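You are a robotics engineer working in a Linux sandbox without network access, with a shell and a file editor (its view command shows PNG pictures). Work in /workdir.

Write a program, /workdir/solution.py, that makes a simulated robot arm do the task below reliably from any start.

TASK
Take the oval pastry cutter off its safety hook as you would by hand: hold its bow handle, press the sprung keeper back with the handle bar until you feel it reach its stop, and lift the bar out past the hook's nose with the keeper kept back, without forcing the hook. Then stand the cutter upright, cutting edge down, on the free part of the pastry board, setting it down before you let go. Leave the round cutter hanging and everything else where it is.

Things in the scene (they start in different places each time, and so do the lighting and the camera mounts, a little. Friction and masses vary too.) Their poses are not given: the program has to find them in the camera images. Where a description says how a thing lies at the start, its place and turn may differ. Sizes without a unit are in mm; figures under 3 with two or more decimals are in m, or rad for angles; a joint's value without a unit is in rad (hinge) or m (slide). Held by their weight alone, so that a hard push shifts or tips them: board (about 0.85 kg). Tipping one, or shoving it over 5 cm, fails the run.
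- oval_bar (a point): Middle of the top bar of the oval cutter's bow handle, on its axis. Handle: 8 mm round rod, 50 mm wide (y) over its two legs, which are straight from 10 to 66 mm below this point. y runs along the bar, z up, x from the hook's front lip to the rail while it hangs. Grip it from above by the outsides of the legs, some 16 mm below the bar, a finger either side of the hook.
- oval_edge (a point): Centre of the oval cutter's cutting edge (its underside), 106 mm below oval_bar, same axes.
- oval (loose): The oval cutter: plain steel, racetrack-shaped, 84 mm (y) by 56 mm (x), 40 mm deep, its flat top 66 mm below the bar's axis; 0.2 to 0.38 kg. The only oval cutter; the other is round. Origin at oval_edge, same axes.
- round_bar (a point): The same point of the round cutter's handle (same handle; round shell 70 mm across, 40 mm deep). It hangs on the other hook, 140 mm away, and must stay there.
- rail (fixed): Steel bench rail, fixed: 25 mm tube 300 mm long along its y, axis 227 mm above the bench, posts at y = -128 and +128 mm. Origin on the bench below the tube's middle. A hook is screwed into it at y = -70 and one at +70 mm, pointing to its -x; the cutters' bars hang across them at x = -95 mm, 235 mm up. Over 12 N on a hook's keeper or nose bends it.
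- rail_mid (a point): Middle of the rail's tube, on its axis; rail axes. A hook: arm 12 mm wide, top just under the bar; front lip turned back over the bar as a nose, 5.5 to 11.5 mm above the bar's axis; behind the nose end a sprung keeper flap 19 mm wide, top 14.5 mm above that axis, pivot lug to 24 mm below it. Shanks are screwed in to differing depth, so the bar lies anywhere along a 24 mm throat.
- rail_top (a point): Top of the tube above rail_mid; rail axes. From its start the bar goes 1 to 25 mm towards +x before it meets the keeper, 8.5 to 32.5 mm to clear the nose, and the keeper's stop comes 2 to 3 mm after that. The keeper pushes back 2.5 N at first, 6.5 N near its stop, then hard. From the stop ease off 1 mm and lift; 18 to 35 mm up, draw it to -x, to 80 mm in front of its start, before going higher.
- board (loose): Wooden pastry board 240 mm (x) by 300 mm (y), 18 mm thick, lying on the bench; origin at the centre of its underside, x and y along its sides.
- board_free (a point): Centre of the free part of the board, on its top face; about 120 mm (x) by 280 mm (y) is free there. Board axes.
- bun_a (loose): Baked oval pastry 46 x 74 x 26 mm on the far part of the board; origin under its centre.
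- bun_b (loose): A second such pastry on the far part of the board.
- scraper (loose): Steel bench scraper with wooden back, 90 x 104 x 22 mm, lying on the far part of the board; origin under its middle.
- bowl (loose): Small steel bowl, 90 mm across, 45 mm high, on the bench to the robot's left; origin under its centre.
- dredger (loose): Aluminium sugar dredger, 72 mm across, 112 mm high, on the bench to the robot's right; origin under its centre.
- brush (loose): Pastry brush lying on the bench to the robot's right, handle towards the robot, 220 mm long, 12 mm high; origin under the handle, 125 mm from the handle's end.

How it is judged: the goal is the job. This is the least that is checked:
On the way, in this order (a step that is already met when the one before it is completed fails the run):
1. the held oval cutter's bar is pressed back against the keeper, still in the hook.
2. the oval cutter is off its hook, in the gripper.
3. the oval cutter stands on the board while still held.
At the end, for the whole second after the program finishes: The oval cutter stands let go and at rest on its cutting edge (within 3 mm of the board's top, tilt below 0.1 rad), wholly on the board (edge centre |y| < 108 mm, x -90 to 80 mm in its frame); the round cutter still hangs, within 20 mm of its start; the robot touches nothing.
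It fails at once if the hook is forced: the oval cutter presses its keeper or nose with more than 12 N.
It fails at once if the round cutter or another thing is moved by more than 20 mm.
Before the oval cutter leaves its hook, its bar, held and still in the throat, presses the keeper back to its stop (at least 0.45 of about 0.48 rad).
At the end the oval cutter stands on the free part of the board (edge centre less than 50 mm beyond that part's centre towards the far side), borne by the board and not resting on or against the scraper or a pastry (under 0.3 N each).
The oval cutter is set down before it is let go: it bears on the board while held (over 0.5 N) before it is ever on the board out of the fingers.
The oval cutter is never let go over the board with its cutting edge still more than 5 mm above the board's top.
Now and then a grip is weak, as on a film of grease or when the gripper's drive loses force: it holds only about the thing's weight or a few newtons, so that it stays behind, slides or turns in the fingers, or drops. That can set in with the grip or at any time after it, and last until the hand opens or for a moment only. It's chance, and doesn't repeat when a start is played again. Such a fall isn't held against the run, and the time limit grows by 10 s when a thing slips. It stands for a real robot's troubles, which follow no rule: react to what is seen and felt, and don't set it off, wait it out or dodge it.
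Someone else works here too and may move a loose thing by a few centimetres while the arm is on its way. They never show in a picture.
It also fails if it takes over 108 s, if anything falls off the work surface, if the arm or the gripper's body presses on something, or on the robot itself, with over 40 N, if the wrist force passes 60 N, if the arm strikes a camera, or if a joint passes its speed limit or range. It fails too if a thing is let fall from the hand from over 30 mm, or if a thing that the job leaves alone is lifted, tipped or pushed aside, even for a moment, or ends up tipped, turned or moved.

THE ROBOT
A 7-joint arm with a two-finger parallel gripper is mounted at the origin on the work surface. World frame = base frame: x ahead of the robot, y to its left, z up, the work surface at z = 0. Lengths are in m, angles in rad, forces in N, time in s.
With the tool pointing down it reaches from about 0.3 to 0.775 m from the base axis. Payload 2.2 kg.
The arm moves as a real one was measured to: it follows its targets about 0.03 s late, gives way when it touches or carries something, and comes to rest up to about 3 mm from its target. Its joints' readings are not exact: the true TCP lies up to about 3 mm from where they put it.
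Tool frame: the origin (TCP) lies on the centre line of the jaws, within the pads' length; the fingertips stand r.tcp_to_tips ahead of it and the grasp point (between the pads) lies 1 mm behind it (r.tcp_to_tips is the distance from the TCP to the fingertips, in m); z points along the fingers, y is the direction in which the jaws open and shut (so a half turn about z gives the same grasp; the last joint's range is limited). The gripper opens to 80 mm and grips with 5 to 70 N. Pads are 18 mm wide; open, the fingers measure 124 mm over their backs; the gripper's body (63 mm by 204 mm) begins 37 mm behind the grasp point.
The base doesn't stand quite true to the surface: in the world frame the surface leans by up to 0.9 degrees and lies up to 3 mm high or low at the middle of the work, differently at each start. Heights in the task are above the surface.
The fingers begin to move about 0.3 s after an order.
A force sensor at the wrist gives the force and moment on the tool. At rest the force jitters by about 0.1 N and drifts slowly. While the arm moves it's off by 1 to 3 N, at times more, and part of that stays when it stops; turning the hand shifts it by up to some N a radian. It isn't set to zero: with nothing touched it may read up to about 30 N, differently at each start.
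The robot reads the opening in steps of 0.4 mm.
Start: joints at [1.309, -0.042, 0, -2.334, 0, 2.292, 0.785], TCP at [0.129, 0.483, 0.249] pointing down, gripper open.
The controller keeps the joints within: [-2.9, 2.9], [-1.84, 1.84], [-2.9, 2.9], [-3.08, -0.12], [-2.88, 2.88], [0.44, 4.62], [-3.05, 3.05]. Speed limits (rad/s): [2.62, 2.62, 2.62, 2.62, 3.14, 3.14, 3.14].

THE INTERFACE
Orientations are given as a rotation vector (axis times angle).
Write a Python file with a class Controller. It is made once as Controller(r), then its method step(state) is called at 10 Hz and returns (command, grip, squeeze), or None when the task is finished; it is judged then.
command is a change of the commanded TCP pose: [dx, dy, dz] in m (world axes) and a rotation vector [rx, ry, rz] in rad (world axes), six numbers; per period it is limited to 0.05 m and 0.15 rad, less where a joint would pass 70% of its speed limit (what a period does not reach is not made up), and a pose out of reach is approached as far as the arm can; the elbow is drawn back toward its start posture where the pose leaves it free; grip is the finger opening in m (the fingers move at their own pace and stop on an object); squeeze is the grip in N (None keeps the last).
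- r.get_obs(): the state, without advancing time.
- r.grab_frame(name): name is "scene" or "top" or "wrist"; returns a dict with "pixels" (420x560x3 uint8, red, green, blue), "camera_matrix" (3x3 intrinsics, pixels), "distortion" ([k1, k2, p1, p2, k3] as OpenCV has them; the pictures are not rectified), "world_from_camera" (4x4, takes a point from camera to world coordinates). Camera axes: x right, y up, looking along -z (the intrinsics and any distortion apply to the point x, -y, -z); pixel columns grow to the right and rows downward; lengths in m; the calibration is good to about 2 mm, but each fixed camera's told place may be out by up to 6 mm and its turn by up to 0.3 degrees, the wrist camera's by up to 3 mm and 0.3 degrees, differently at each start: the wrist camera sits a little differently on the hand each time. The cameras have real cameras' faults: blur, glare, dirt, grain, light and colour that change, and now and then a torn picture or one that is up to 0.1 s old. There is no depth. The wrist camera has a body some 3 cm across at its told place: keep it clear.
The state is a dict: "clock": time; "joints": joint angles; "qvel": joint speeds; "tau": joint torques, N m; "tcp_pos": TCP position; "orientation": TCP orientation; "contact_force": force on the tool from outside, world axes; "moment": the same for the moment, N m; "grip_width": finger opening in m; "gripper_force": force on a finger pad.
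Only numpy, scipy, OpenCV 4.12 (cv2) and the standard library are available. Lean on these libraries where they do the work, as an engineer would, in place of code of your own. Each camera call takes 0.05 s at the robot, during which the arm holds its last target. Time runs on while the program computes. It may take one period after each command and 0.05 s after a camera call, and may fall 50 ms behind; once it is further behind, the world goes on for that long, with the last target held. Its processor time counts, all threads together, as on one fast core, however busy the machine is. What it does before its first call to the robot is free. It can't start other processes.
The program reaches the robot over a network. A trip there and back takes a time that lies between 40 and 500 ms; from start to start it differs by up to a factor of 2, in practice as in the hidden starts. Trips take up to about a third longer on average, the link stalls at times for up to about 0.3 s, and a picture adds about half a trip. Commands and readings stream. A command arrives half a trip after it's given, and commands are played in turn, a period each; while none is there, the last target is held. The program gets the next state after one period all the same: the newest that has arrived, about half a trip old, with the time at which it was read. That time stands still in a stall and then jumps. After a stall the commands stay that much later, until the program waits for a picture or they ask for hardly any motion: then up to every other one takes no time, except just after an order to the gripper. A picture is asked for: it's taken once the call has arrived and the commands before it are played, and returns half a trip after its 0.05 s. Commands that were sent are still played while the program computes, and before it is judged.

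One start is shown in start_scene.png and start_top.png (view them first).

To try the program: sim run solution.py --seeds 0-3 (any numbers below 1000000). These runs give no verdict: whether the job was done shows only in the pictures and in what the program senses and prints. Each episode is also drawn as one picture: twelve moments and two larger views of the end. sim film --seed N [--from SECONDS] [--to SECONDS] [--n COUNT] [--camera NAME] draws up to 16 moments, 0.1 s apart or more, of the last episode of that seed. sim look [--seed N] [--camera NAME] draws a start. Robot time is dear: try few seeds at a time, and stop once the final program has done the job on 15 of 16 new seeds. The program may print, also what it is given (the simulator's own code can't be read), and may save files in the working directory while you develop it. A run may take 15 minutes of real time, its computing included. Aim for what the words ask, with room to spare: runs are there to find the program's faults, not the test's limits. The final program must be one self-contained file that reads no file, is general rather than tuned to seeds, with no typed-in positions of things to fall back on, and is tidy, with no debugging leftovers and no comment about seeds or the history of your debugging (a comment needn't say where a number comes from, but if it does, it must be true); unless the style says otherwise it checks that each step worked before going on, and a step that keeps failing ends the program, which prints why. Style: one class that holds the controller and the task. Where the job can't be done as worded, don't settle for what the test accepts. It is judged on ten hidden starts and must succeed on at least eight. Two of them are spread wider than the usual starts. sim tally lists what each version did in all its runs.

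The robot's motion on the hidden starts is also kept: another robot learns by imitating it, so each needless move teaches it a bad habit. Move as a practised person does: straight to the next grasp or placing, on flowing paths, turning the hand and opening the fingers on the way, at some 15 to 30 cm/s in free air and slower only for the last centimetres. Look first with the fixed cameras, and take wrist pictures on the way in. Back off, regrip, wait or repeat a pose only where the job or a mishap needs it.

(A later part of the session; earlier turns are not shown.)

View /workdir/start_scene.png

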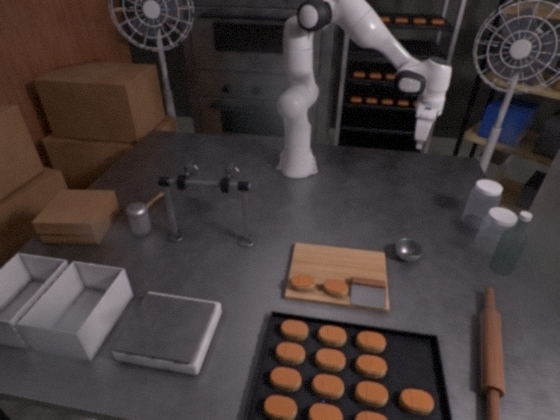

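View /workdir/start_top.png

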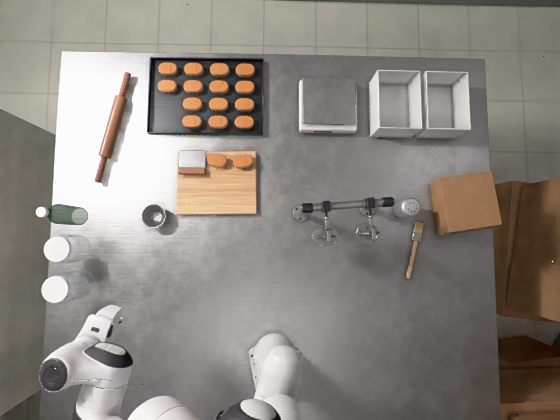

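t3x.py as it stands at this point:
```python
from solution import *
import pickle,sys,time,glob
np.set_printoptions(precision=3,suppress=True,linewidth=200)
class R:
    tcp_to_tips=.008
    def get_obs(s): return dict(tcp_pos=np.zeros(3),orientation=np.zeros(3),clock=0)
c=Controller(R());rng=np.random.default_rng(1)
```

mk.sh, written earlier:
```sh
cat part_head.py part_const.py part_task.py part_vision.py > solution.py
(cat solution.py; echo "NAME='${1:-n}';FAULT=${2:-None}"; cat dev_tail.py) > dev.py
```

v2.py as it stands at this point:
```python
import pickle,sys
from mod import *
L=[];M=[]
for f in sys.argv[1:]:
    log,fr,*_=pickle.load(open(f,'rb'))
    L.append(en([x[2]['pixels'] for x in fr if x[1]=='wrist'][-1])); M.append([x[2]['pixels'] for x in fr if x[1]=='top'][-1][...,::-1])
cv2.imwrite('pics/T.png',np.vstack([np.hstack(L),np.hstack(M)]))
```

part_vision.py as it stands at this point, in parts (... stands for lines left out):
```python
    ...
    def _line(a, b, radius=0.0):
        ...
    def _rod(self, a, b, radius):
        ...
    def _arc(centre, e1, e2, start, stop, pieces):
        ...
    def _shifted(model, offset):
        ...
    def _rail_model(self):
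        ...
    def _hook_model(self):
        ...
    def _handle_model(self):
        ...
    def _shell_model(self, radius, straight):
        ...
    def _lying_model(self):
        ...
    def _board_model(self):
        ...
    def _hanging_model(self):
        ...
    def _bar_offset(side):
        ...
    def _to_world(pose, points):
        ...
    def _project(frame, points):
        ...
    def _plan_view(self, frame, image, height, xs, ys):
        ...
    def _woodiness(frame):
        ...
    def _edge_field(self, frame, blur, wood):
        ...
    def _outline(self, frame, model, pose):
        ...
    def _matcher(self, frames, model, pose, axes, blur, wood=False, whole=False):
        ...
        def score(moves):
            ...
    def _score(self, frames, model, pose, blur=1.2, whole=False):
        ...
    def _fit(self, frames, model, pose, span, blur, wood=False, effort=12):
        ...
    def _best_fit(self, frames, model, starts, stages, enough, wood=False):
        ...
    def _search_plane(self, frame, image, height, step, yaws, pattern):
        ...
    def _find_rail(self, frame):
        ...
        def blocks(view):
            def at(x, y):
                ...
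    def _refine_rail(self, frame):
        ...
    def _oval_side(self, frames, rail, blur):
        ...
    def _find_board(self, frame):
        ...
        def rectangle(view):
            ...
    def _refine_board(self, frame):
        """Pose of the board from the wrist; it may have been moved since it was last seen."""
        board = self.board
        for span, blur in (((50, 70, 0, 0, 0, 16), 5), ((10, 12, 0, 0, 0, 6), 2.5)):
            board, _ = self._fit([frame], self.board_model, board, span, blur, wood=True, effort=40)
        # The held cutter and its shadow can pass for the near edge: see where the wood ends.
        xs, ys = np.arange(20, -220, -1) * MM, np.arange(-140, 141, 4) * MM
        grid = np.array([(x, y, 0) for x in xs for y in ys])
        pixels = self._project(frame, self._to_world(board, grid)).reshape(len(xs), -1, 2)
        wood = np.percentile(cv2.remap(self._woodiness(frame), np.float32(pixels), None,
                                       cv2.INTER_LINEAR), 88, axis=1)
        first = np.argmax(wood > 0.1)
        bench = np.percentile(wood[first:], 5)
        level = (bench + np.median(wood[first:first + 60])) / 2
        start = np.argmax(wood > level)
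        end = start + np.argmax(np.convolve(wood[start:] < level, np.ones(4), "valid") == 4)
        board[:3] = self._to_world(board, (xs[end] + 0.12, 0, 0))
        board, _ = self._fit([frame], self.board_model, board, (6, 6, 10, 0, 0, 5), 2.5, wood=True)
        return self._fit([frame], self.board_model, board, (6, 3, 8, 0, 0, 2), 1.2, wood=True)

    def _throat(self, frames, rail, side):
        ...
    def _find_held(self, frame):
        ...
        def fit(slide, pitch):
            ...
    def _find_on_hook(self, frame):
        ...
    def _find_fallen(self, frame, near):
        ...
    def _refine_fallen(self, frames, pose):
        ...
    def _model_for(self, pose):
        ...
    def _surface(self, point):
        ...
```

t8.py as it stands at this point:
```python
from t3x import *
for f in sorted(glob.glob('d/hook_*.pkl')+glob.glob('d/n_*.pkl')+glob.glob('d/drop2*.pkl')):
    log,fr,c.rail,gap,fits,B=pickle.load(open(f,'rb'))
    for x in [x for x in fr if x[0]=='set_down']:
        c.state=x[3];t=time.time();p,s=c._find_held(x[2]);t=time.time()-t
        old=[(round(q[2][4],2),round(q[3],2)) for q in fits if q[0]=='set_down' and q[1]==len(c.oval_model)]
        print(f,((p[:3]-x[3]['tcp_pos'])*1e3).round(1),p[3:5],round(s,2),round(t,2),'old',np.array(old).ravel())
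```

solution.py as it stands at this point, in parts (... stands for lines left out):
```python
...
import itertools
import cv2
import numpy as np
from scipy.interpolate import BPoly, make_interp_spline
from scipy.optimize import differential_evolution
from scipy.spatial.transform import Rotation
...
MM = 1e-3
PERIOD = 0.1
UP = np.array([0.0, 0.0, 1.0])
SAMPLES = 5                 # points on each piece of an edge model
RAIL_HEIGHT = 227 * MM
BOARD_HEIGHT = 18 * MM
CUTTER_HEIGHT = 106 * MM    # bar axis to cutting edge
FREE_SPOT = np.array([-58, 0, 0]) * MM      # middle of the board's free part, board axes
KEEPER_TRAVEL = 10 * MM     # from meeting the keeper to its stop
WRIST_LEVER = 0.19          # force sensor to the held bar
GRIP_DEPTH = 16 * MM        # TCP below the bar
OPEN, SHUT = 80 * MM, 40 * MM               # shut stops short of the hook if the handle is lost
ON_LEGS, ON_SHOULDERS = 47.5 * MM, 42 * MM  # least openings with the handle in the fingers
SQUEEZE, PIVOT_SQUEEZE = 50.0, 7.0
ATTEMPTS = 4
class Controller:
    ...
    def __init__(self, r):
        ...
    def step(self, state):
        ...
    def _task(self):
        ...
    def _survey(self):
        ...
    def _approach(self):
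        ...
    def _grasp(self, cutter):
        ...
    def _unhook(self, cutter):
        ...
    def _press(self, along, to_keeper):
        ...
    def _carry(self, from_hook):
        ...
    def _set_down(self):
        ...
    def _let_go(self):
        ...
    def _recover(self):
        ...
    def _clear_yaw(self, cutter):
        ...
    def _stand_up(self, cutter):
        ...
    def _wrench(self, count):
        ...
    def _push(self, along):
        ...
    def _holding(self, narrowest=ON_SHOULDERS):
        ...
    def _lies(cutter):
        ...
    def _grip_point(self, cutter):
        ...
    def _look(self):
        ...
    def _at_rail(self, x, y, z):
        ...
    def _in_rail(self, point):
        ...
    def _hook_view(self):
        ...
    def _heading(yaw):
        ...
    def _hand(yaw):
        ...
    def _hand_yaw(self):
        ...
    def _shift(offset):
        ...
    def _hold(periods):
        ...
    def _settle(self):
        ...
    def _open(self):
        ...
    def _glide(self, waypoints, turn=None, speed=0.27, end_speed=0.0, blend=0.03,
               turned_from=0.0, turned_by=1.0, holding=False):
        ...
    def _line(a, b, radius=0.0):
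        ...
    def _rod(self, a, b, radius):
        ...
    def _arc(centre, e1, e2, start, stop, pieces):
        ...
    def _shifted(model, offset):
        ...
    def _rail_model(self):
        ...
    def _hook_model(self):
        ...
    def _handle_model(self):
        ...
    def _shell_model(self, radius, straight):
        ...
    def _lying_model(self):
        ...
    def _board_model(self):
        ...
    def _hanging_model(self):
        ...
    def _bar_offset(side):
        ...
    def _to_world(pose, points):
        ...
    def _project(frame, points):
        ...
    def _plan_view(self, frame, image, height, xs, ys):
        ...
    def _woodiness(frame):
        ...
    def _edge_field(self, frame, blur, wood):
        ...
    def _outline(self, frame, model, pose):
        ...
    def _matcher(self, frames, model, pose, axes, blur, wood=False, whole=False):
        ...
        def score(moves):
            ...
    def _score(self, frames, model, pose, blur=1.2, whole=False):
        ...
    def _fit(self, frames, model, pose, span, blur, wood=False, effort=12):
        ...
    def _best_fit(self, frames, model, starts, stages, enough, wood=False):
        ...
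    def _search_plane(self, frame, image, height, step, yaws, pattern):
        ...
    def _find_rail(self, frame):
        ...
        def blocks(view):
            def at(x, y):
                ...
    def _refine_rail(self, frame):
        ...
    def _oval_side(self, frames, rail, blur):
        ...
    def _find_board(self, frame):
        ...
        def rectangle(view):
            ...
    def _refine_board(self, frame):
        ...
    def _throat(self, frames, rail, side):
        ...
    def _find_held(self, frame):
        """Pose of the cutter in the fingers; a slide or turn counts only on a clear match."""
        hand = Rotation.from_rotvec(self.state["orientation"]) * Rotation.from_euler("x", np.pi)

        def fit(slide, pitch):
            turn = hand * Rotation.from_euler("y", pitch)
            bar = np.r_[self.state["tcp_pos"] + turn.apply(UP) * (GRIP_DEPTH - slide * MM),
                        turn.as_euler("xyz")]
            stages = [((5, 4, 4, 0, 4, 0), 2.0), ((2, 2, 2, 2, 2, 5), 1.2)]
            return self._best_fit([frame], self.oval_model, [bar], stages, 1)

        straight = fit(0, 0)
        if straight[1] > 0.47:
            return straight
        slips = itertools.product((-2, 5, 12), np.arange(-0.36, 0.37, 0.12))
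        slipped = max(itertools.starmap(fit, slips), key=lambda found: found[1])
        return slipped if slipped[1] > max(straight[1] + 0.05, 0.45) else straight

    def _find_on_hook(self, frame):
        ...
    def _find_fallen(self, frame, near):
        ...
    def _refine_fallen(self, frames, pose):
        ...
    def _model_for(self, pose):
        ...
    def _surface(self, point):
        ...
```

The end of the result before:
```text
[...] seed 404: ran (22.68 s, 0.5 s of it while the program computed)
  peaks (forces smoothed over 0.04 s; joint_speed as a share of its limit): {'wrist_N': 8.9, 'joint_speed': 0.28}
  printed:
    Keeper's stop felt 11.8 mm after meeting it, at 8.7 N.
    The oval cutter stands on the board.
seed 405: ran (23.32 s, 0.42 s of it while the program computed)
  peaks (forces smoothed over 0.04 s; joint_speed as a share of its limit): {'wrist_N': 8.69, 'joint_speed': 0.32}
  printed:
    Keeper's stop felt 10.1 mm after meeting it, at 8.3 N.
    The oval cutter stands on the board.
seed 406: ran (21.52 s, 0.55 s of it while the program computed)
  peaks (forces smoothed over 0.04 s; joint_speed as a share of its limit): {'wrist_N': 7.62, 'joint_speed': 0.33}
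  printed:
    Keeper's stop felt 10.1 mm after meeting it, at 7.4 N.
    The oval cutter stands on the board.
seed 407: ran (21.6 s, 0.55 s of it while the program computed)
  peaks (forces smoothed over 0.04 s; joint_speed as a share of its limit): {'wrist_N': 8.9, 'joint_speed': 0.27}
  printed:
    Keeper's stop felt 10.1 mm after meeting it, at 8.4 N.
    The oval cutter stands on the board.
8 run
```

```bash
cd /workdir; sed -i 's/if straight\[1\] > 0.47:/if straight[1] > 0.47 and abs(straight[0][4]) < 0.06:/' part_vision.py; sh mk.sh; OMP_NUM_THREADS=1 python3 t8.py | grep -E "675|594|579|608"; md5sum solution.py; sim run solution.py --seeds 500-507 | grep -v drawn;  sim run solution.py --seeds 508-515 | grep -v drawn; python3 - <<'E'
import cv2,glob,numpy as np
L=[]
for s in range(500,516):
    f=glob.glob('pics/film_*_%d.png'%s)
    if f:
        im=cv2.imread(f[0])[675:]; im=cv2.resize(im,(660,248),interpolation=cv2.INTER_AREA); cv2.putText(im,str(s),(5,40),0,.8,(0,255,255),2); L.append(im)
while len(L)%3:L.append(L[0]*0)
cv2.imwrite('pics/T.png',np.vstack([np.hstack(L[i:i+3]) for i in range(0,len(L),3)]))
E
```

View /workdir/pics/T.png

```text
d/drop2_675_195.pkl [ 5.4  1.7 17.4] [-0.004  0.181] 0.58 1.08 old [0.18 0.6 ]
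d/hook_579_-43.pkl [-0.6 -4.2 16. ] [0.026 0.09 ] 0.64 0.99 old [0.09 0.64]
d/hook_608_-143.pkl [ 1.7 -2.6 15.7] [0.002 0.074] 0.53 0.98 old [0.07 0.52]
d/n_594_91.pkl [ 1.  -3.3 16.8] [ 0.025 -0.014] 0.48 0.05 old [ 0.33  0.39 -0.03  0.51]
d/n_594_91.pkl [-0.2 -0.5 12.8] [ 0.001 -0.031] 0.51 0.05 old [ 0.33  0.39 -0.03  0.51]
491a2ed3c1f33d13206b72a4d924fa21  solution.py
seed 500: ran (24.15 s, 0.7 s of it while the program computed)
  peaks (forces smoothed over 0.04 s; joint_speed as a share of its limit): {'wrist_N': 9.4, 'joint_speed': 0.32}
  printed:
    Keeper's stop felt 10.1 mm after meeting it, at 8.1 N.
    The oval cutter stands on the board.
seed 501: ran (20.89 s, 0.54 s of it while the program computed)
  peaks (forces smoothed over 0.04 s; joint_speed as a share of its limit): {'wrist_N': 7.54, 'joint_speed': 0.37}
  printed:
    Keeper's stop felt 10.0 mm after meeting it, at 7.5 N.
    The oval cutter stands on the board.
seed 502: ran (23.22 s, 0.56 s of it while the program computed)
  peaks (forces smoothed over 0.04 s; joint_speed as a share of its limit): {'wrist_N': 8.14, 'joint_speed': 0.26}
  printed:
    Keeper's stop felt 10.1 mm after meeting it, at 7.9 N.
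    The oval cutter stands on the board.
seed 503: ran (22.14 s, 0.38 s of it while the program computed)
  peaks (forces smoothed over 0.04 s; joint_speed as a share of its limit): {'wrist_N': 8.76, 'joint_speed': 0.31}
  printed:
    Keeper's stop felt 10.1 mm after meeting it, at 8.2 N.
    The oval cutter stands on the board.
seed 504: ran (23.65 s, 0.35 s of it while the program computed)
  peaks (forces smoothed over 0.04 s; joint_speed as a share of its limit): {'wrist_N': 9.41, 'joint_speed': 0.3}
  printed:
    Keeper's stop felt 10.0 mm after meeting it, at 8.7 N.
    The oval cutter stands on the board.
seed 505: ran (24.52 s, 0.47 s of it while the program computed)
  peaks (forces smoothed over 0.04 s; joint_speed as a share of its limit): {'wrist_N': 8.19, 'joint_speed': 0.31}
  printed:
    Keeper's stop felt 10.1 mm after meeting it, at 7.6 N.
    The oval cutter stands on the board.
seed 506: ran (33.32 s, 1.45 s of it while the program computed)
  peaks (forces smoothed over 0.04 s; joint_speed as a share of its limit): {'wrist_N': 8.18, 'joint_speed': 0.34}
  printed:
    The handle gives way in the fingers before the keeper's stop.
    Keeper's stop felt 10.6 mm after meeting it, at 8.0 N.
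    The oval cutter stands on the board.
seed 507: ran (21.13 s, 0.42 s of it while the program computed)
  peaks (forces smoothed over 0.04 s; joint_speed as a share of its limit): {'wrist_N': 8.54, 'joint_speed': 0.27}
  printed:
    Keeper's stop felt 10.0 mm after meeting it, at 8.0 N.
    The oval cutter stands on the board.
8 run
seed 508: ran (22.27 s, 0.6 s of it while the program computed)
  peaks (forces smoothed over 0.04 s; joint_speed as a share of its limit): {'wrist_N': 9.82, 'joint_speed': 0.3}
  printed:
    Keeper's stop felt 10.1 mm after meeting it, at 8.9 N.
    The oval cutter stands on the board.
seed 509: ran (24.86 s, 0.57 s of it while the program computed)
  peaks (forces smoothed over 0.04 s; joint_speed as a share of its limit): {'wrist_N': 8.15, 'joint_speed': 0.36}
  printed:
    Keeper's stop felt 10.2 mm after meeting it, at 8.0 N.
    The oval cutter stands on the board.
seed 510: ran (22.19 s, 0.58 s of it while the program computed)
  peaks (forces smoothed over 0.04 s; joint_speed as a share of its limit): {'wrist_N': 9.11, 'joint_speed': 0.3}
  printed:
    Keeper's stop felt 10.2 mm after meeting it, at 8.3 N.
    The oval cutter stands on the board.
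seed 511: ran (22.01 s, 0.62 s of it while the program computed)
  peaks (forces smoothed over 0.04 s; joint_speed as a share of its limit): {'wrist_N': 8.32, 'joint_speed': 0.31}
  printed:
    Keeper's stop felt 10.7 mm after meeting it, at 7.8 N.
    The oval cutter stands on the board.
seed 512: ran (21.79 s, 0.46 s of it while the program computed)
  peaks (forces smoothed over 0.04 s; joint_speed as a share of its limit): {'wrist_N': 9.01, 'joint_speed': 0.3}
  printed:
    Keeper's stop felt 10.1 mm after meeting it, at 8.5 N.
    The oval cutter stands on the board.
seed 513: ran (22.94 s, 0.51 s of it while the program computed)
  peaks (forces smoothed over 0.04 s; joint_speed as a share of its limit): {'wrist_N': 9.97, 'joint_speed': 0.31}
  printed:
    Keeper's stop felt 10.7 mm after meeting it, at 8.9 N.
    The oval cutter stands on the board.
seed 514: ran (22.77 s, 0.44 s of it while the program computed)
  peaks (forces smoothed over 0.04 s; joint_speed as a share of its limit): {'wrist_N': 9.5, 'joint_speed': 0.3}
  printed:
    Keeper's stop felt 10.1 mm after meeting it, at 8.6 N.
    The oval cutter stands on the board.
seed 515: ran (25.15 s, 1.09 s of it while the program computed)
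  peaks (forces smoothed over 0.04 s; joint_speed as a share of its limit): {'wrist_N': 8.03, 'joint_speed': 0.28}
  printed:
    Keeper's stop felt 10.6 mm after meeting it, at 8.0 N.
    The oval cutter stands on the board.
8 run
```

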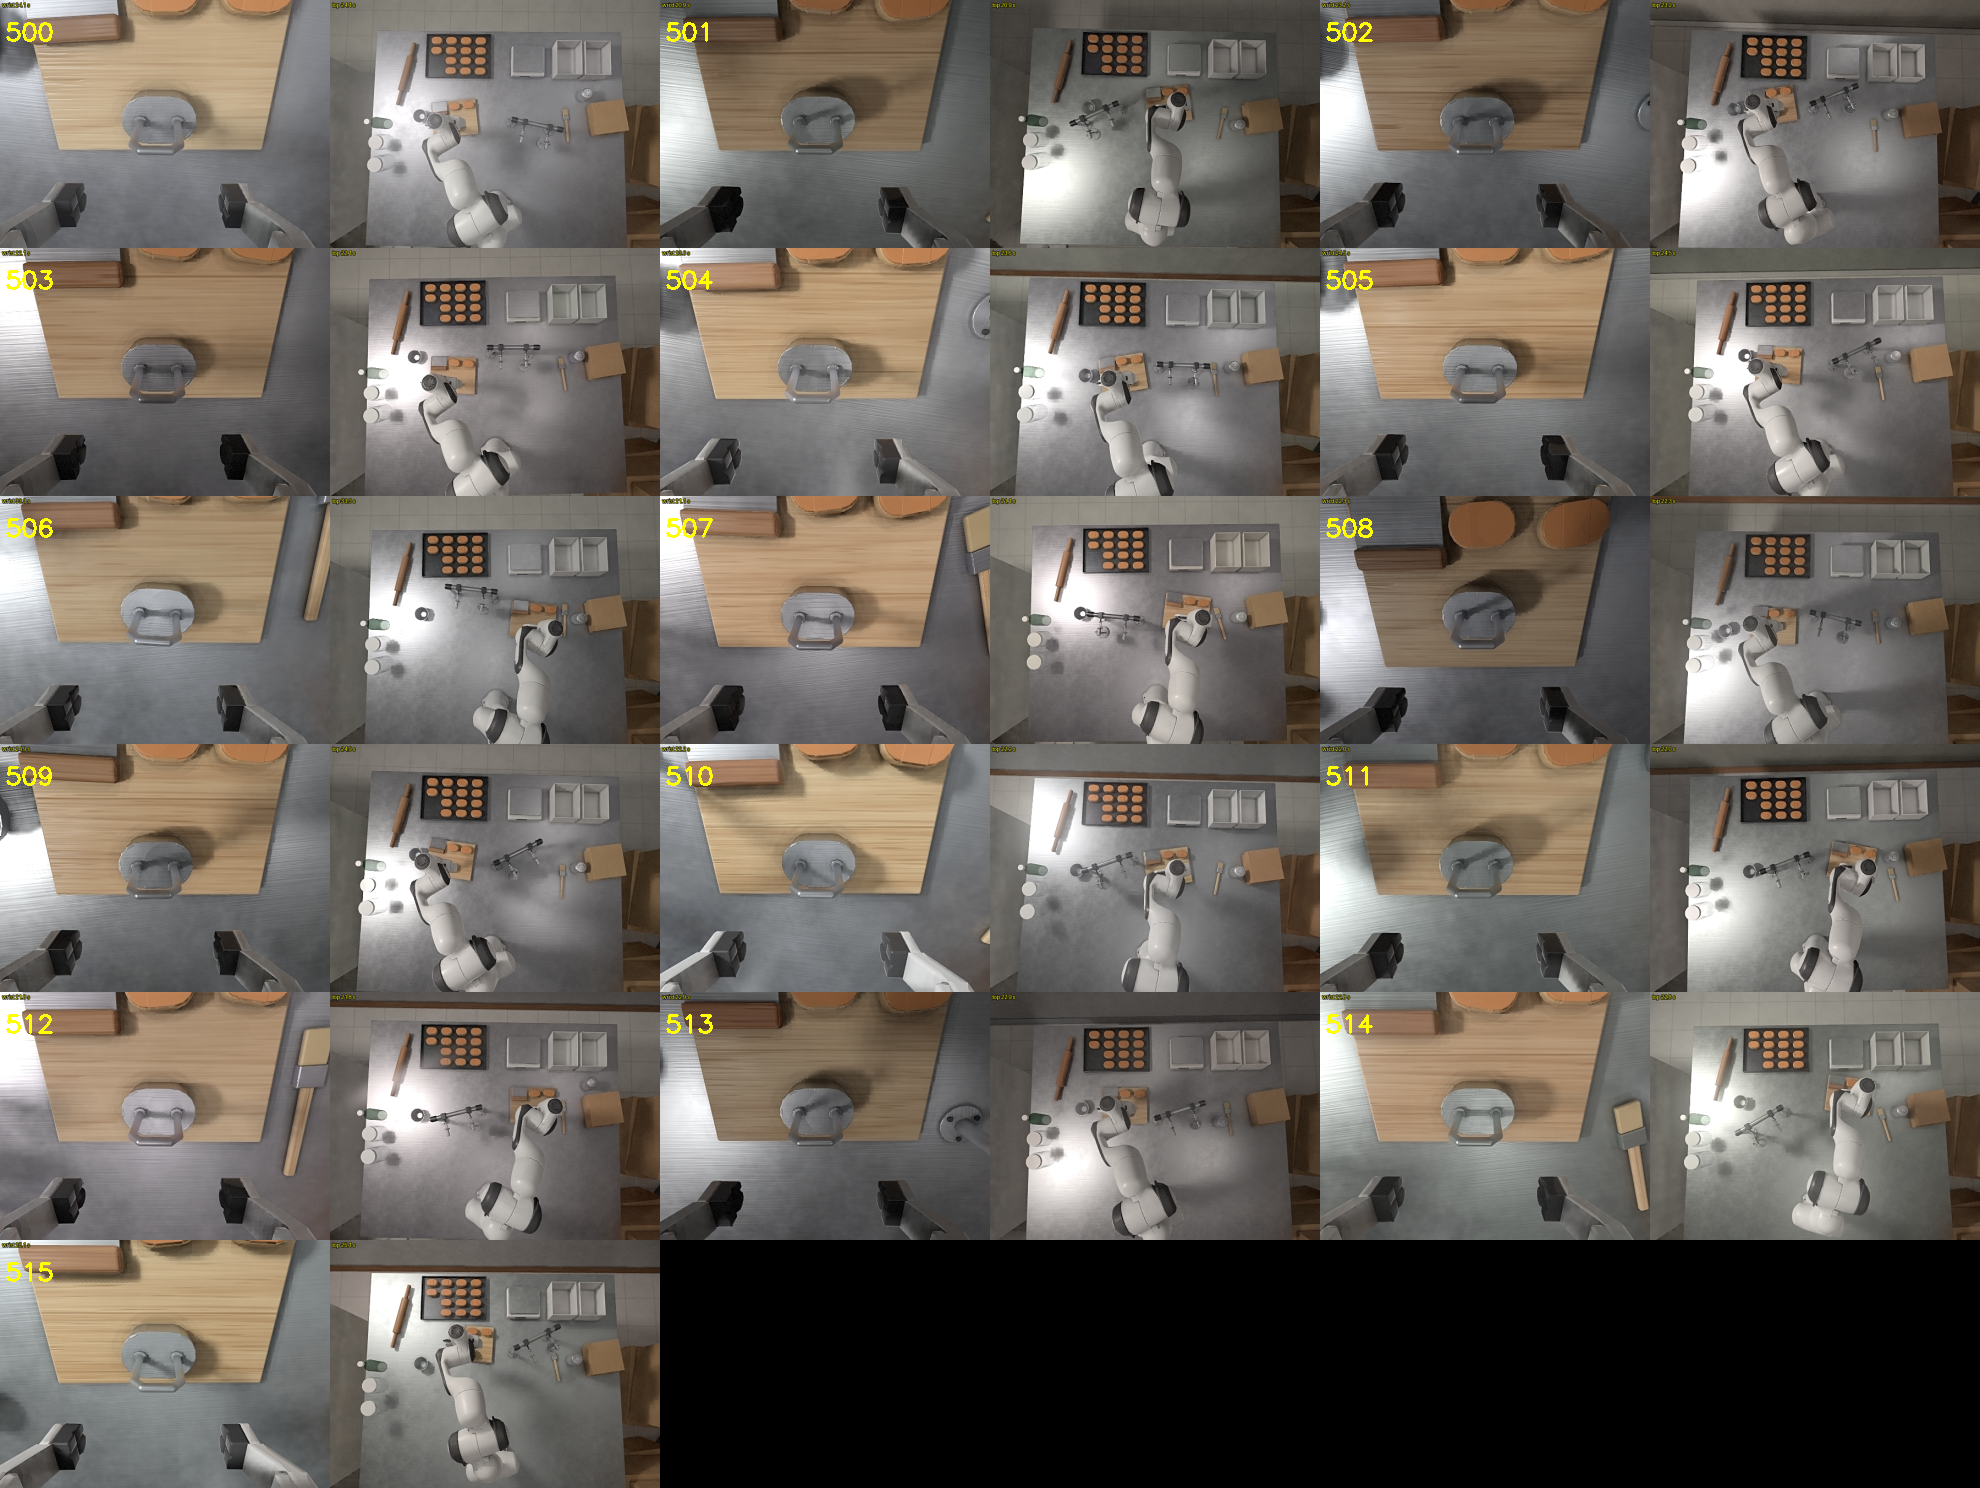

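```bash
cd /workdir; sim run dev.py --seeds 508 | grep -v drawn; python3 - <<'E'
from t3x import *
import os
f=max(glob.glob('d/n_*.pkl'),key=os.path.getmtime);log,fr,c.rail,gap,fits,B=pickle.load(open(f,'rb'));print(f,B,c._find_board(fr[0][2]))
x=[x for x in fr if x[0]=='set_down'][-1][2]
w=cv2.cvtColor(np.clip(c._woodiness(x)*300+50,0,255).astype(np.uint8),cv2.COLOR_GRAY2BGR)
for u in c._outline(x,c.board_model,B)[0].reshape(-1,2): cv2.circle(w,tuple(u.astype(int).tolist()),1,(0,0,255),-1)
cv2.imwrite('pics/T.png',np.hstack([cv2.convertScaleAbs(x['pixels'][...,::-1],alpha=2),w,cv2.convertScaleAbs(fr[-1][2]['pixels'][...,::-1],alpha=2)]))
xs, ys = np.arange(20, -220, -5) * MM, np.arange(-140, 141, 4) * MM
grid = np.array([(a, y, 0) for a in xs for y in ys]);px=c._project(x,c._to_world(B,grid)).reshape(len(xs),-1,2)
print(np.percentile(cv2.remap(c._woodiness(x),np.float32(px),None,1),88,axis=1).round(2))
E
```

View /workdir/pics/T.png

```text
seed 508: ran (22.38 s, 0.46 s of it while the program computed)
  peaks (forces smoothed over 0.04 s; joint_speed as a share of its limit): {'wrist_N': 9.41, 'joint_speed': 0.3}
  printed:
    Keeper's stop felt 10.1 mm after meeting it, at 8.3 N.
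    held [ 1.6 -3.4 17.5] [ 0.0057  0.0141 -0.0581] 0.57
    The oval cutter stands on the board.
    d/n_523_-100.pkl gap 0.00825 side 1 {'approach': 44, 'grasp': 18, 'press': 45, 'unhook': 21, 'carry': 24, 'set_down': 20, 'let_go': 17, 'x': 1}
    app:0.64 set:0.87 set:0.57 let:0.66
    peak hook force 8.6 min grip force 49.97195843607187
1 run
d/n_523_-100.pkl [ 0.528  0.287  0.013  0.     0.    -0.021] (array([ 0.483,  0.29 ,  0.018,  0.   ,  0.   , -0.022]), np.float64(0.8994105656941732))
[ 0.6   0.59  0.48  0.54  0.41  0.5   0.43  0.37  0.35  0.4   0.46  0.58  0.62  0.6   0.57  0.6   0.59  0.58  0.59  0.58  0.57  0.54  0.51  0.47  0.47  0.54  0.52  0.5   0.39  0.29  0.31  0.28  0.31
  0.31  0.32  0.33  0.07 -0.01 -0.01 -0.01 -0.01 -0.02 -0.01 -0.01 -0.01 -0.01 -0.01 -0.01]
```

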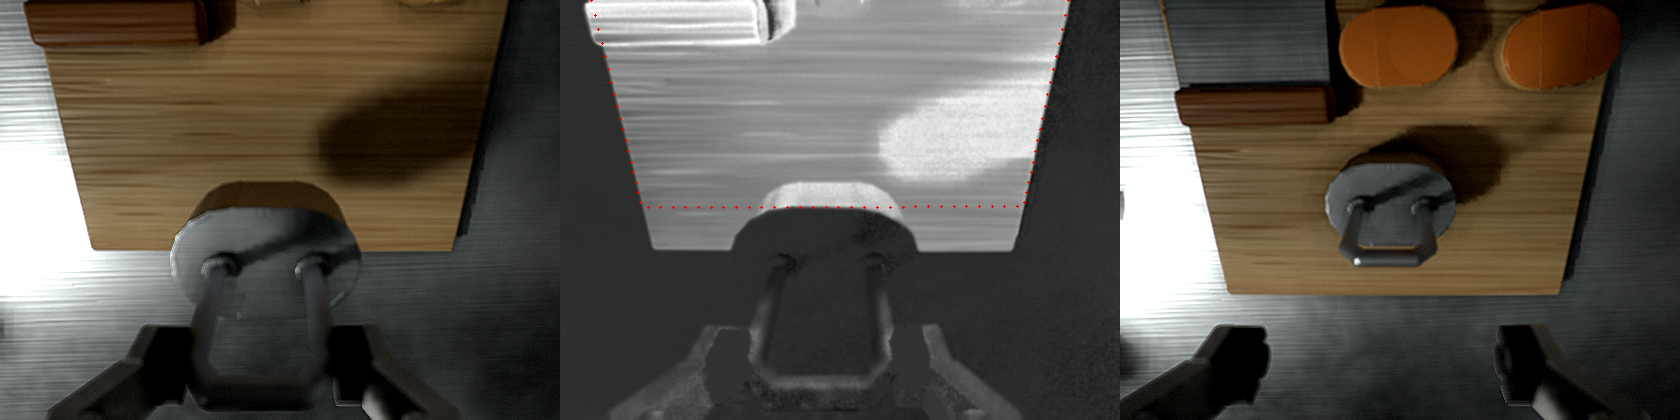

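```bash
cd /workdir; python3 - <<'E'
s=open('part_vision.py').read()
a="        level = (bench + np.median(wood[first:first + 60])) / 2\n"
assert a in s
s=s.replace(a,"        level = bench + 0.35 * (np.percentile(wood[first:first + 60], 15) - bench)\n")
open('part_vision.py','w').write(s)
E
sh mk.sh; OMP_NUM_THREADS=1 python3 - <<'E'
from t3x import *
for f in sorted(glob.glob('d/hook_*.pkl')+glob.glob('d/n_*.pkl')+glob.glob('d/drop2*.pkl')):
    log,fr,c.rail,gap,fits,B=pickle.load(open(f,'rb'))
    X=[x for x in fr if x[0]=='set_down']
    if not X: continue
    T=c._find_board(fr[0][2])[0];o=[]
    for gain,cast in((1.,(1,1,1)),(1.8,(1,1,1)),(.4,(1,1,1)),(1.,(1.15,1,.82)),(1.,(.88,1,1.15))):
        g=dict(X[-1][2]);g['pixels']=np.clip(g['pixels']*gain*np.array(cast),0,255).astype(np.uint8)
        for k in range(4):
            a=rng.uniform(0,7);c.board=T+[.04*np.cos(a),.04*np.sin(a),0,0,0,rng.uniform(-.1,.1)];b,s=c._refine_board(g);o.append(np.r_[(b-T)[:3]*1e3,s])
    print(f,'from top estimate',np.median(o,0).round(1)[:3],'spread',np.ptp(o,axis=0).round(1)[:3],np.min(o,0)[3].round(2))
E
```

```text
d/drop2_584_241.pkl from top estimate [ 3.3  5.  -2.6] spread [0.7 0.4 0.9] 0.88
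d/drop2_610_135.pkl from top estimate [10.6 -3.3 -4.5] spread [0.7 0.3 0.8] 0.95
d/drop2_675_195.pkl from top estimate [-0.4 -0.5 -3.8] spread [0.5 0.6 1.1] 0.94
d/drop2_680_-230.pkl from top estimate [-5.1  0.  -3.9] spread [0.3 0.3 0.7] 0.9
d/hook_511_152.pkl from top estimate [ 4.6 -1.8 -7.1] spread [0.5 0.4 0.7] 0.9
d/hook_579_-43.pkl from top estimate [-9.6 -2.9 -0.5] spread [0.6 0.1 0.7] 0.86
d/hook_608_-143.pkl from top estimate [ 3.3  0.3 -0.5] spread [0.6 0.1 1.3] 0.89
d/hook_639_-119.pkl from top estimate [ 2.7 -2.7 -2.3] spread [0.3 0.3 0.5] 0.94
d/n_473_-108.pkl from top estimate [-0.9  9.5 -2.1] spread [0.3 0.2 0.4] 0.94
d/n_523_-100.pkl from top estimate [ 6.  -2.6 -5. ] spread [0.4 0.2 0.5] 0.95
d/n_545_326.pkl from top estimate [ 3.6 -3.1 -2.4] spread [0.7 0.2 0.7] 0.96
d/n_566_-315.pkl from top estimate [ 1.2 -6.3 -3.5] spread [1.9 1.5 2.2] 0.65
d/n_594_91.pkl from top estimate [ 2.8 -8.2 -2. ] spread [0.6 0.3 0.3] 0.93
d/n_642_267.pkl from top estimate [-4.6  7.4 -4.3] spread [0.5 0.4 0.5] 0.94
d/n_652_-214.pkl from top estimate [ 2.6  6.  -1.7] spread [1.  0.2 1. ] 0.85
d/n_687_58.pkl from top estimate [3.9 0.3 0.5] spread [0.6 0.2 0.2] 0.85
```

```bash
cd /workdir; md5sum solution.py; sim run solution.py --seeds 600-607 | grep -v drawn;  sim run solution.py --seeds 608-615 | grep -v drawn; python3 - <<'E'
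import cv2,glob,numpy as np
L=[]
for s in range(600,616):
    f=glob.glob('pics/film_*_%d.png'%s)
    if f:
        im=cv2.imread(f[0])[675:]; im=cv2.resize(im,(660,248),interpolation=cv2.INTER_AREA); cv2.putText(im,str(s),(5,40),0,.8,(0,255,255),2); L.append(im)
while len(L)%3:L.append(L[0]*0)
cv2.imwrite('pics/T.png',np.vstack([np.hstack(L[i:i+3]) for i in range(0,len(L),3)]))
E
sim tally | tail -20; grep -n "seed\|open(\|pickle" solution.py; wc -l solution.py
```

View /workdir/pics/T.png

```text
f483a9b4b837bae88e6b5d255e03d34d  solution.py
seed 600: ran (22.17 s, 0.48 s of it while the program computed)
  peaks (forces smoothed over 0.04 s; joint_speed as a share of its limit): {'wrist_N': 8.29, 'joint_speed': 0.27}
  printed:
    Keeper's stop felt 10.1 mm after meeting it, at 8.1 N.
    The oval cutter stands on the board.
seed 601: ran (22.81 s, 0.62 s of it while the program computed)
  peaks (forces smoothed over 0.04 s; joint_speed as a share of its limit): {'wrist_N': 7.76, 'joint_speed': 0.33}
  printed:
    Keeper's stop felt 10.0 mm after meeting it, at 7.5 N.
    The oval cutter stands on the board.
seed 602: ran (24.05 s, 0.46 s of it while the program computed)
  peaks (forces smoothed over 0.04 s; joint_speed as a share of its limit): {'wrist_N': 8.61, 'joint_speed': 0.37}
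  printed:
    Keeper's stop felt 10.1 mm after meeting it, at 8.2 N.
    The oval cutter stands on the board.
seed 603: ran (22.83 s, 0.44 s of it while the program computed)
  peaks (forces smoothed over 0.04 s; joint_speed as a share of its limit): {'wrist_N': 9.92, 'joint_speed': 0.28}
  printed:
    Keeper's stop felt 10.2 mm after meeting it, at 8.7 N.
    The oval cutter stands on the board.
seed 604: ran (22.06 s, 0.43 s of it while the program computed)
  peaks (forces smoothed over 0.04 s; joint_speed as a share of its limit): {'wrist_N': 8.21, 'joint_speed': 0.38}
  printed:
    Keeper's stop felt 10.0 mm after meeting it, at 7.7 N.
    The oval cutter stands on the board.
seed 605: ran (23.53 s, 0.44 s of it while the program computed)
  peaks (forces smoothed over 0.04 s; joint_speed as a share of its limit): {'wrist_N': 9.3, 'joint_speed': 0.29}
  printed:
    Keeper's stop felt 10.1 mm after meeting it, at 8.0 N.
    The oval cutter stands on the board.
seed 606: ran (24.36 s, 0.47 s of it while the program computed)
  peaks (forces smoothed over 0.04 s; joint_speed as a share of its limit): {'wrist_N': 7.95, 'joint_speed': 0.32}
  printed:
    Keeper's stop felt 10.3 mm after meeting it, at 7.6 N.
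    The oval cutter stands on the board.
seed 607: ran (21.91 s, 0.47 s of it while the program computed)
  peaks (forces smoothed over 0.04 s; joint_speed as a share of its limit): {'wrist_N': 8.08, 'joint_speed': 0.36}
  printed:
    Keeper's stop felt 11.5 mm after meeting it, at 7.9 N.
    The oval cutter stands on the board.
8 run
seed 608: ran (24.0 s, 0.43 s of it while the program computed)
  peaks (forces smoothed over 0.04 s; joint_speed as a share of its limit): {'wrist_N': 7.94, 'joint_speed': 0.32}
  printed:
    Keeper's stop felt 10.2 mm after meeting it, at 7.7 N.
    The oval cutter stands on the board.
seed 609: ran (32.24 s, 1.38 s of it while the program computed)
  peaks (forces smoothed over 0.04 s; joint_speed as a share of its limit): {'wrist_N': 9.53, 'joint_speed': 0.3}
  printed:
    The handle gives way in the fingers before the keeper's stop.
    Keeper's stop felt 10.4 mm after meeting it, at 8.5 N.
    The oval cutter stands on the board.
seed 610: ran (21.9 s, 0.55 s of it while the program computed)
  peaks (forces smoothed over 0.04 s; joint_speed as a share of its limit): {'wrist_N': 8.25, 'joint_speed': 0.35}
  printed:
    Keeper's stop felt 10.1 mm after meeting it, at 7.9 N.
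    The oval cutter stands on the board.
seed 611: ran (23.4 s, 1.14 s of it while the program computed)
  peaks (forces smoothed over 0.04 s; joint_speed as a share of its limit): {'wrist_N': 7.89, 'joint_speed': 0.29}
  printed:
    Keeper's stop felt 10.1 mm after meeting it, at 7.6 N.
    The oval cutter stands on the board.
seed 612: ran (22.41 s, 0.31 s of it while the program computed)
  peaks (forces smoothed over 0.04 s; joint_speed as a share of its limit): {'wrist_N': 10.26, 'joint_speed': 0.3}
  printed:
    Keeper's stop felt 10.0 mm after meeting it, at 7.6 N.
    The oval cutter stands on the board.
seed 613: ran (23.88 s, 0.45 s of it while the program computed)
  peaks (forces smoothed over 0.04 s; joint_speed as a share of its limit): {'wrist_N': 9.03, 'joint_speed': 0.32}
  printed:
    Keeper's stop felt 10.6 mm after meeting it, at 8.1 N.
    The oval cutter stands on the board.
seed 614: ran (22.52 s, 0.33 s of it while the program computed)
  peaks (forces smoothed over 0.04 s; joint_speed as a share of its limit): {'wrist_N': 9.38, 'joint_speed': 0.36}
  printed:
    Keeper's stop felt 10.5 mm after meeting it, at 8.8 N.
    The oval cutter stands on the board.
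seed 615: ran (42.31 s, 2.36 s of it while the program computed)
  peaks (forces smoothed over 0.04 s; joint_speed as a share of its limit): {'wrist_N': 9.15, 'joint_speed': 0.28}
  printed:
    The handle gives way in the fingers before the keeper's stop.
    The fingers did not close on the handle.
    Keeper's stop felt 10.7 mm after meeting it, at 8.0 N.
    The oval cutter stands on the board.
8 run
versions 1-6: 25 runs
version 7, dev.py: 4 runs, on seeds 12-15; peak wrist force 9 N, highest fall 10 mm, largest shift of a thing to be left alone 0 mm
version 8, solution.py: 8 runs, on seeds 100-107; peak wrist force 9 N, highest fall 0 mm, largest shift of a thing to be left alone 0 mm
version 9, dev.py: 1 runs, on seeds 103; peak wrist force 0 N, highest fall 0 mm, largest shift of a thing to be left alone 0 mm
version 10, solution.py: 8 runs, on seeds 200-207; peak wrist force 10 N, highest fall 0 mm, largest shift of a thing to be left alone 0 mm
version 11, dev.py: 1 runs, on seeds 204; peak wrist force 6 N, highest fall 0 mm, largest shift of a thing to be left alone 0 mm
version 12, dev.py: 2 runs, on seeds 103,204; peak wrist force 9 N, highest fall 0 mm, largest shift of a thing to be left alone 0 mm
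version 13, solution.py: 16 runs, on seeds 300-315; peak wrist force 12 N, highest fall 2 mm, largest shift of a thing to be left alone 0 mm
version 14, dev.py: 1 runs, on seeds 313; peak wrist force 9 N, highest fall 2 mm, largest shift of a thing to be left alone 0 mm
version 15, solution.py: 8 runs, on seeds 400-407; peak wrist force 9 N, highest fall 0 mm, largest shift of a thing to be left alone 0 mm
version 16, solution.py: 16 runs, on seeds 500-515; peak wrist force 10 N, highest fall 0 mm, largest shift of a thing to be left alone 0 mm
version 17, dev.py: 1 runs, on seeds 508; peak wrist force 9 N, highest fall 0 mm, largest shift of a thing to be left alone 0 mm
version 18, solution.py as it stands: 16 runs, on seeds 600-615; peak wrist force 10 N, highest fall 0 mm, largest shift of a thing to be left alone 0 mm
306:        yield from self._open()
323:        yield from self._open()
463:    def _open(self):
915 solution.py
```

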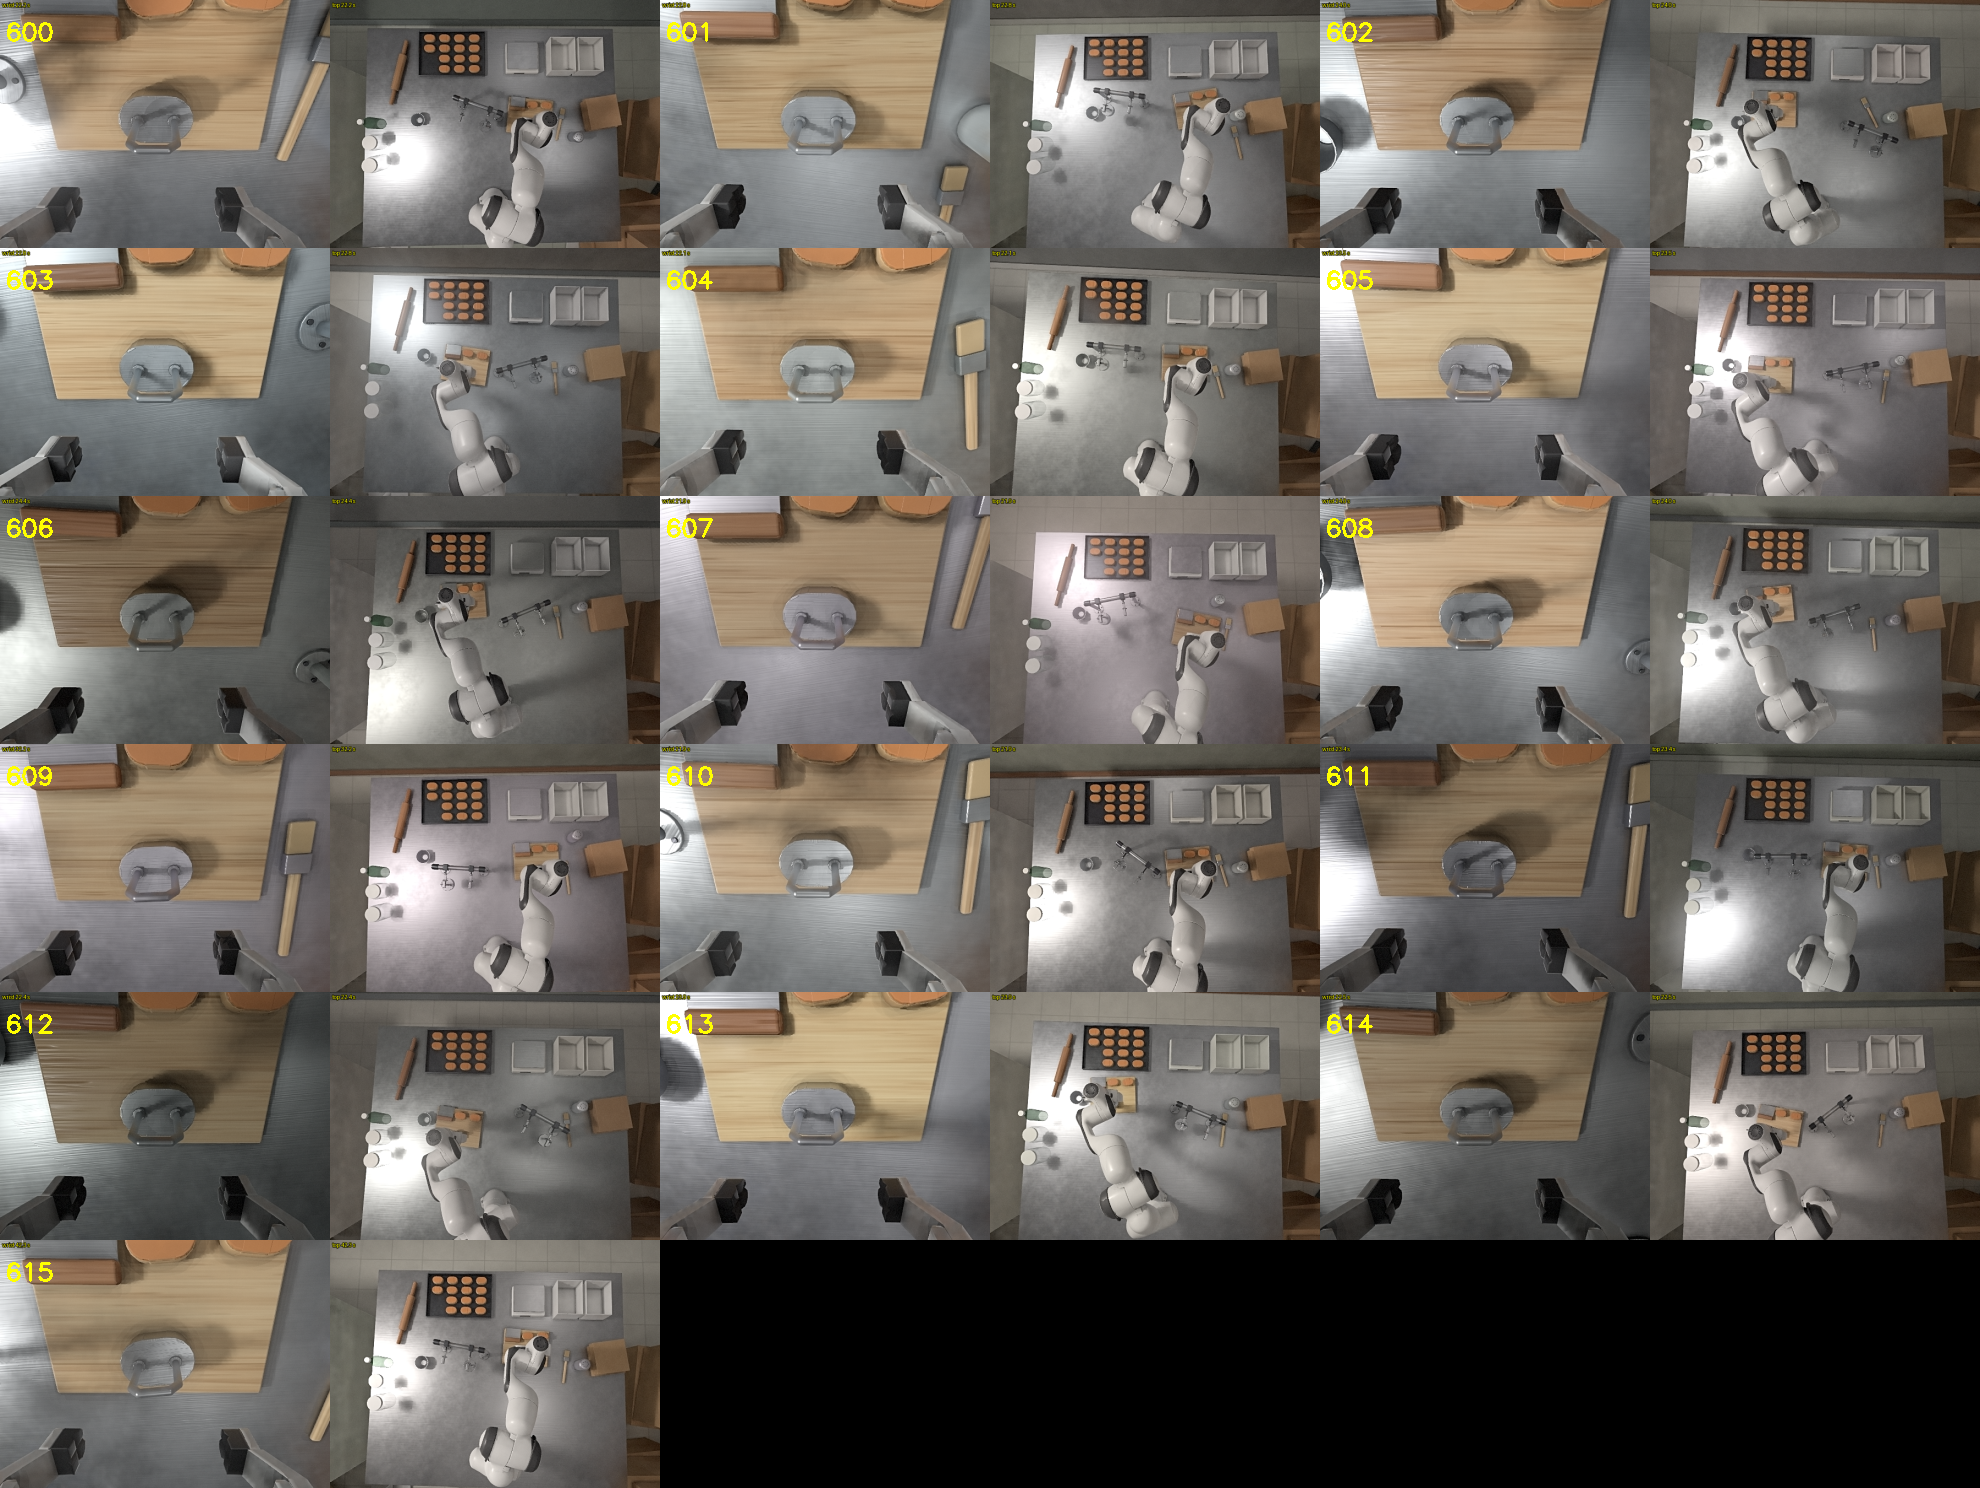

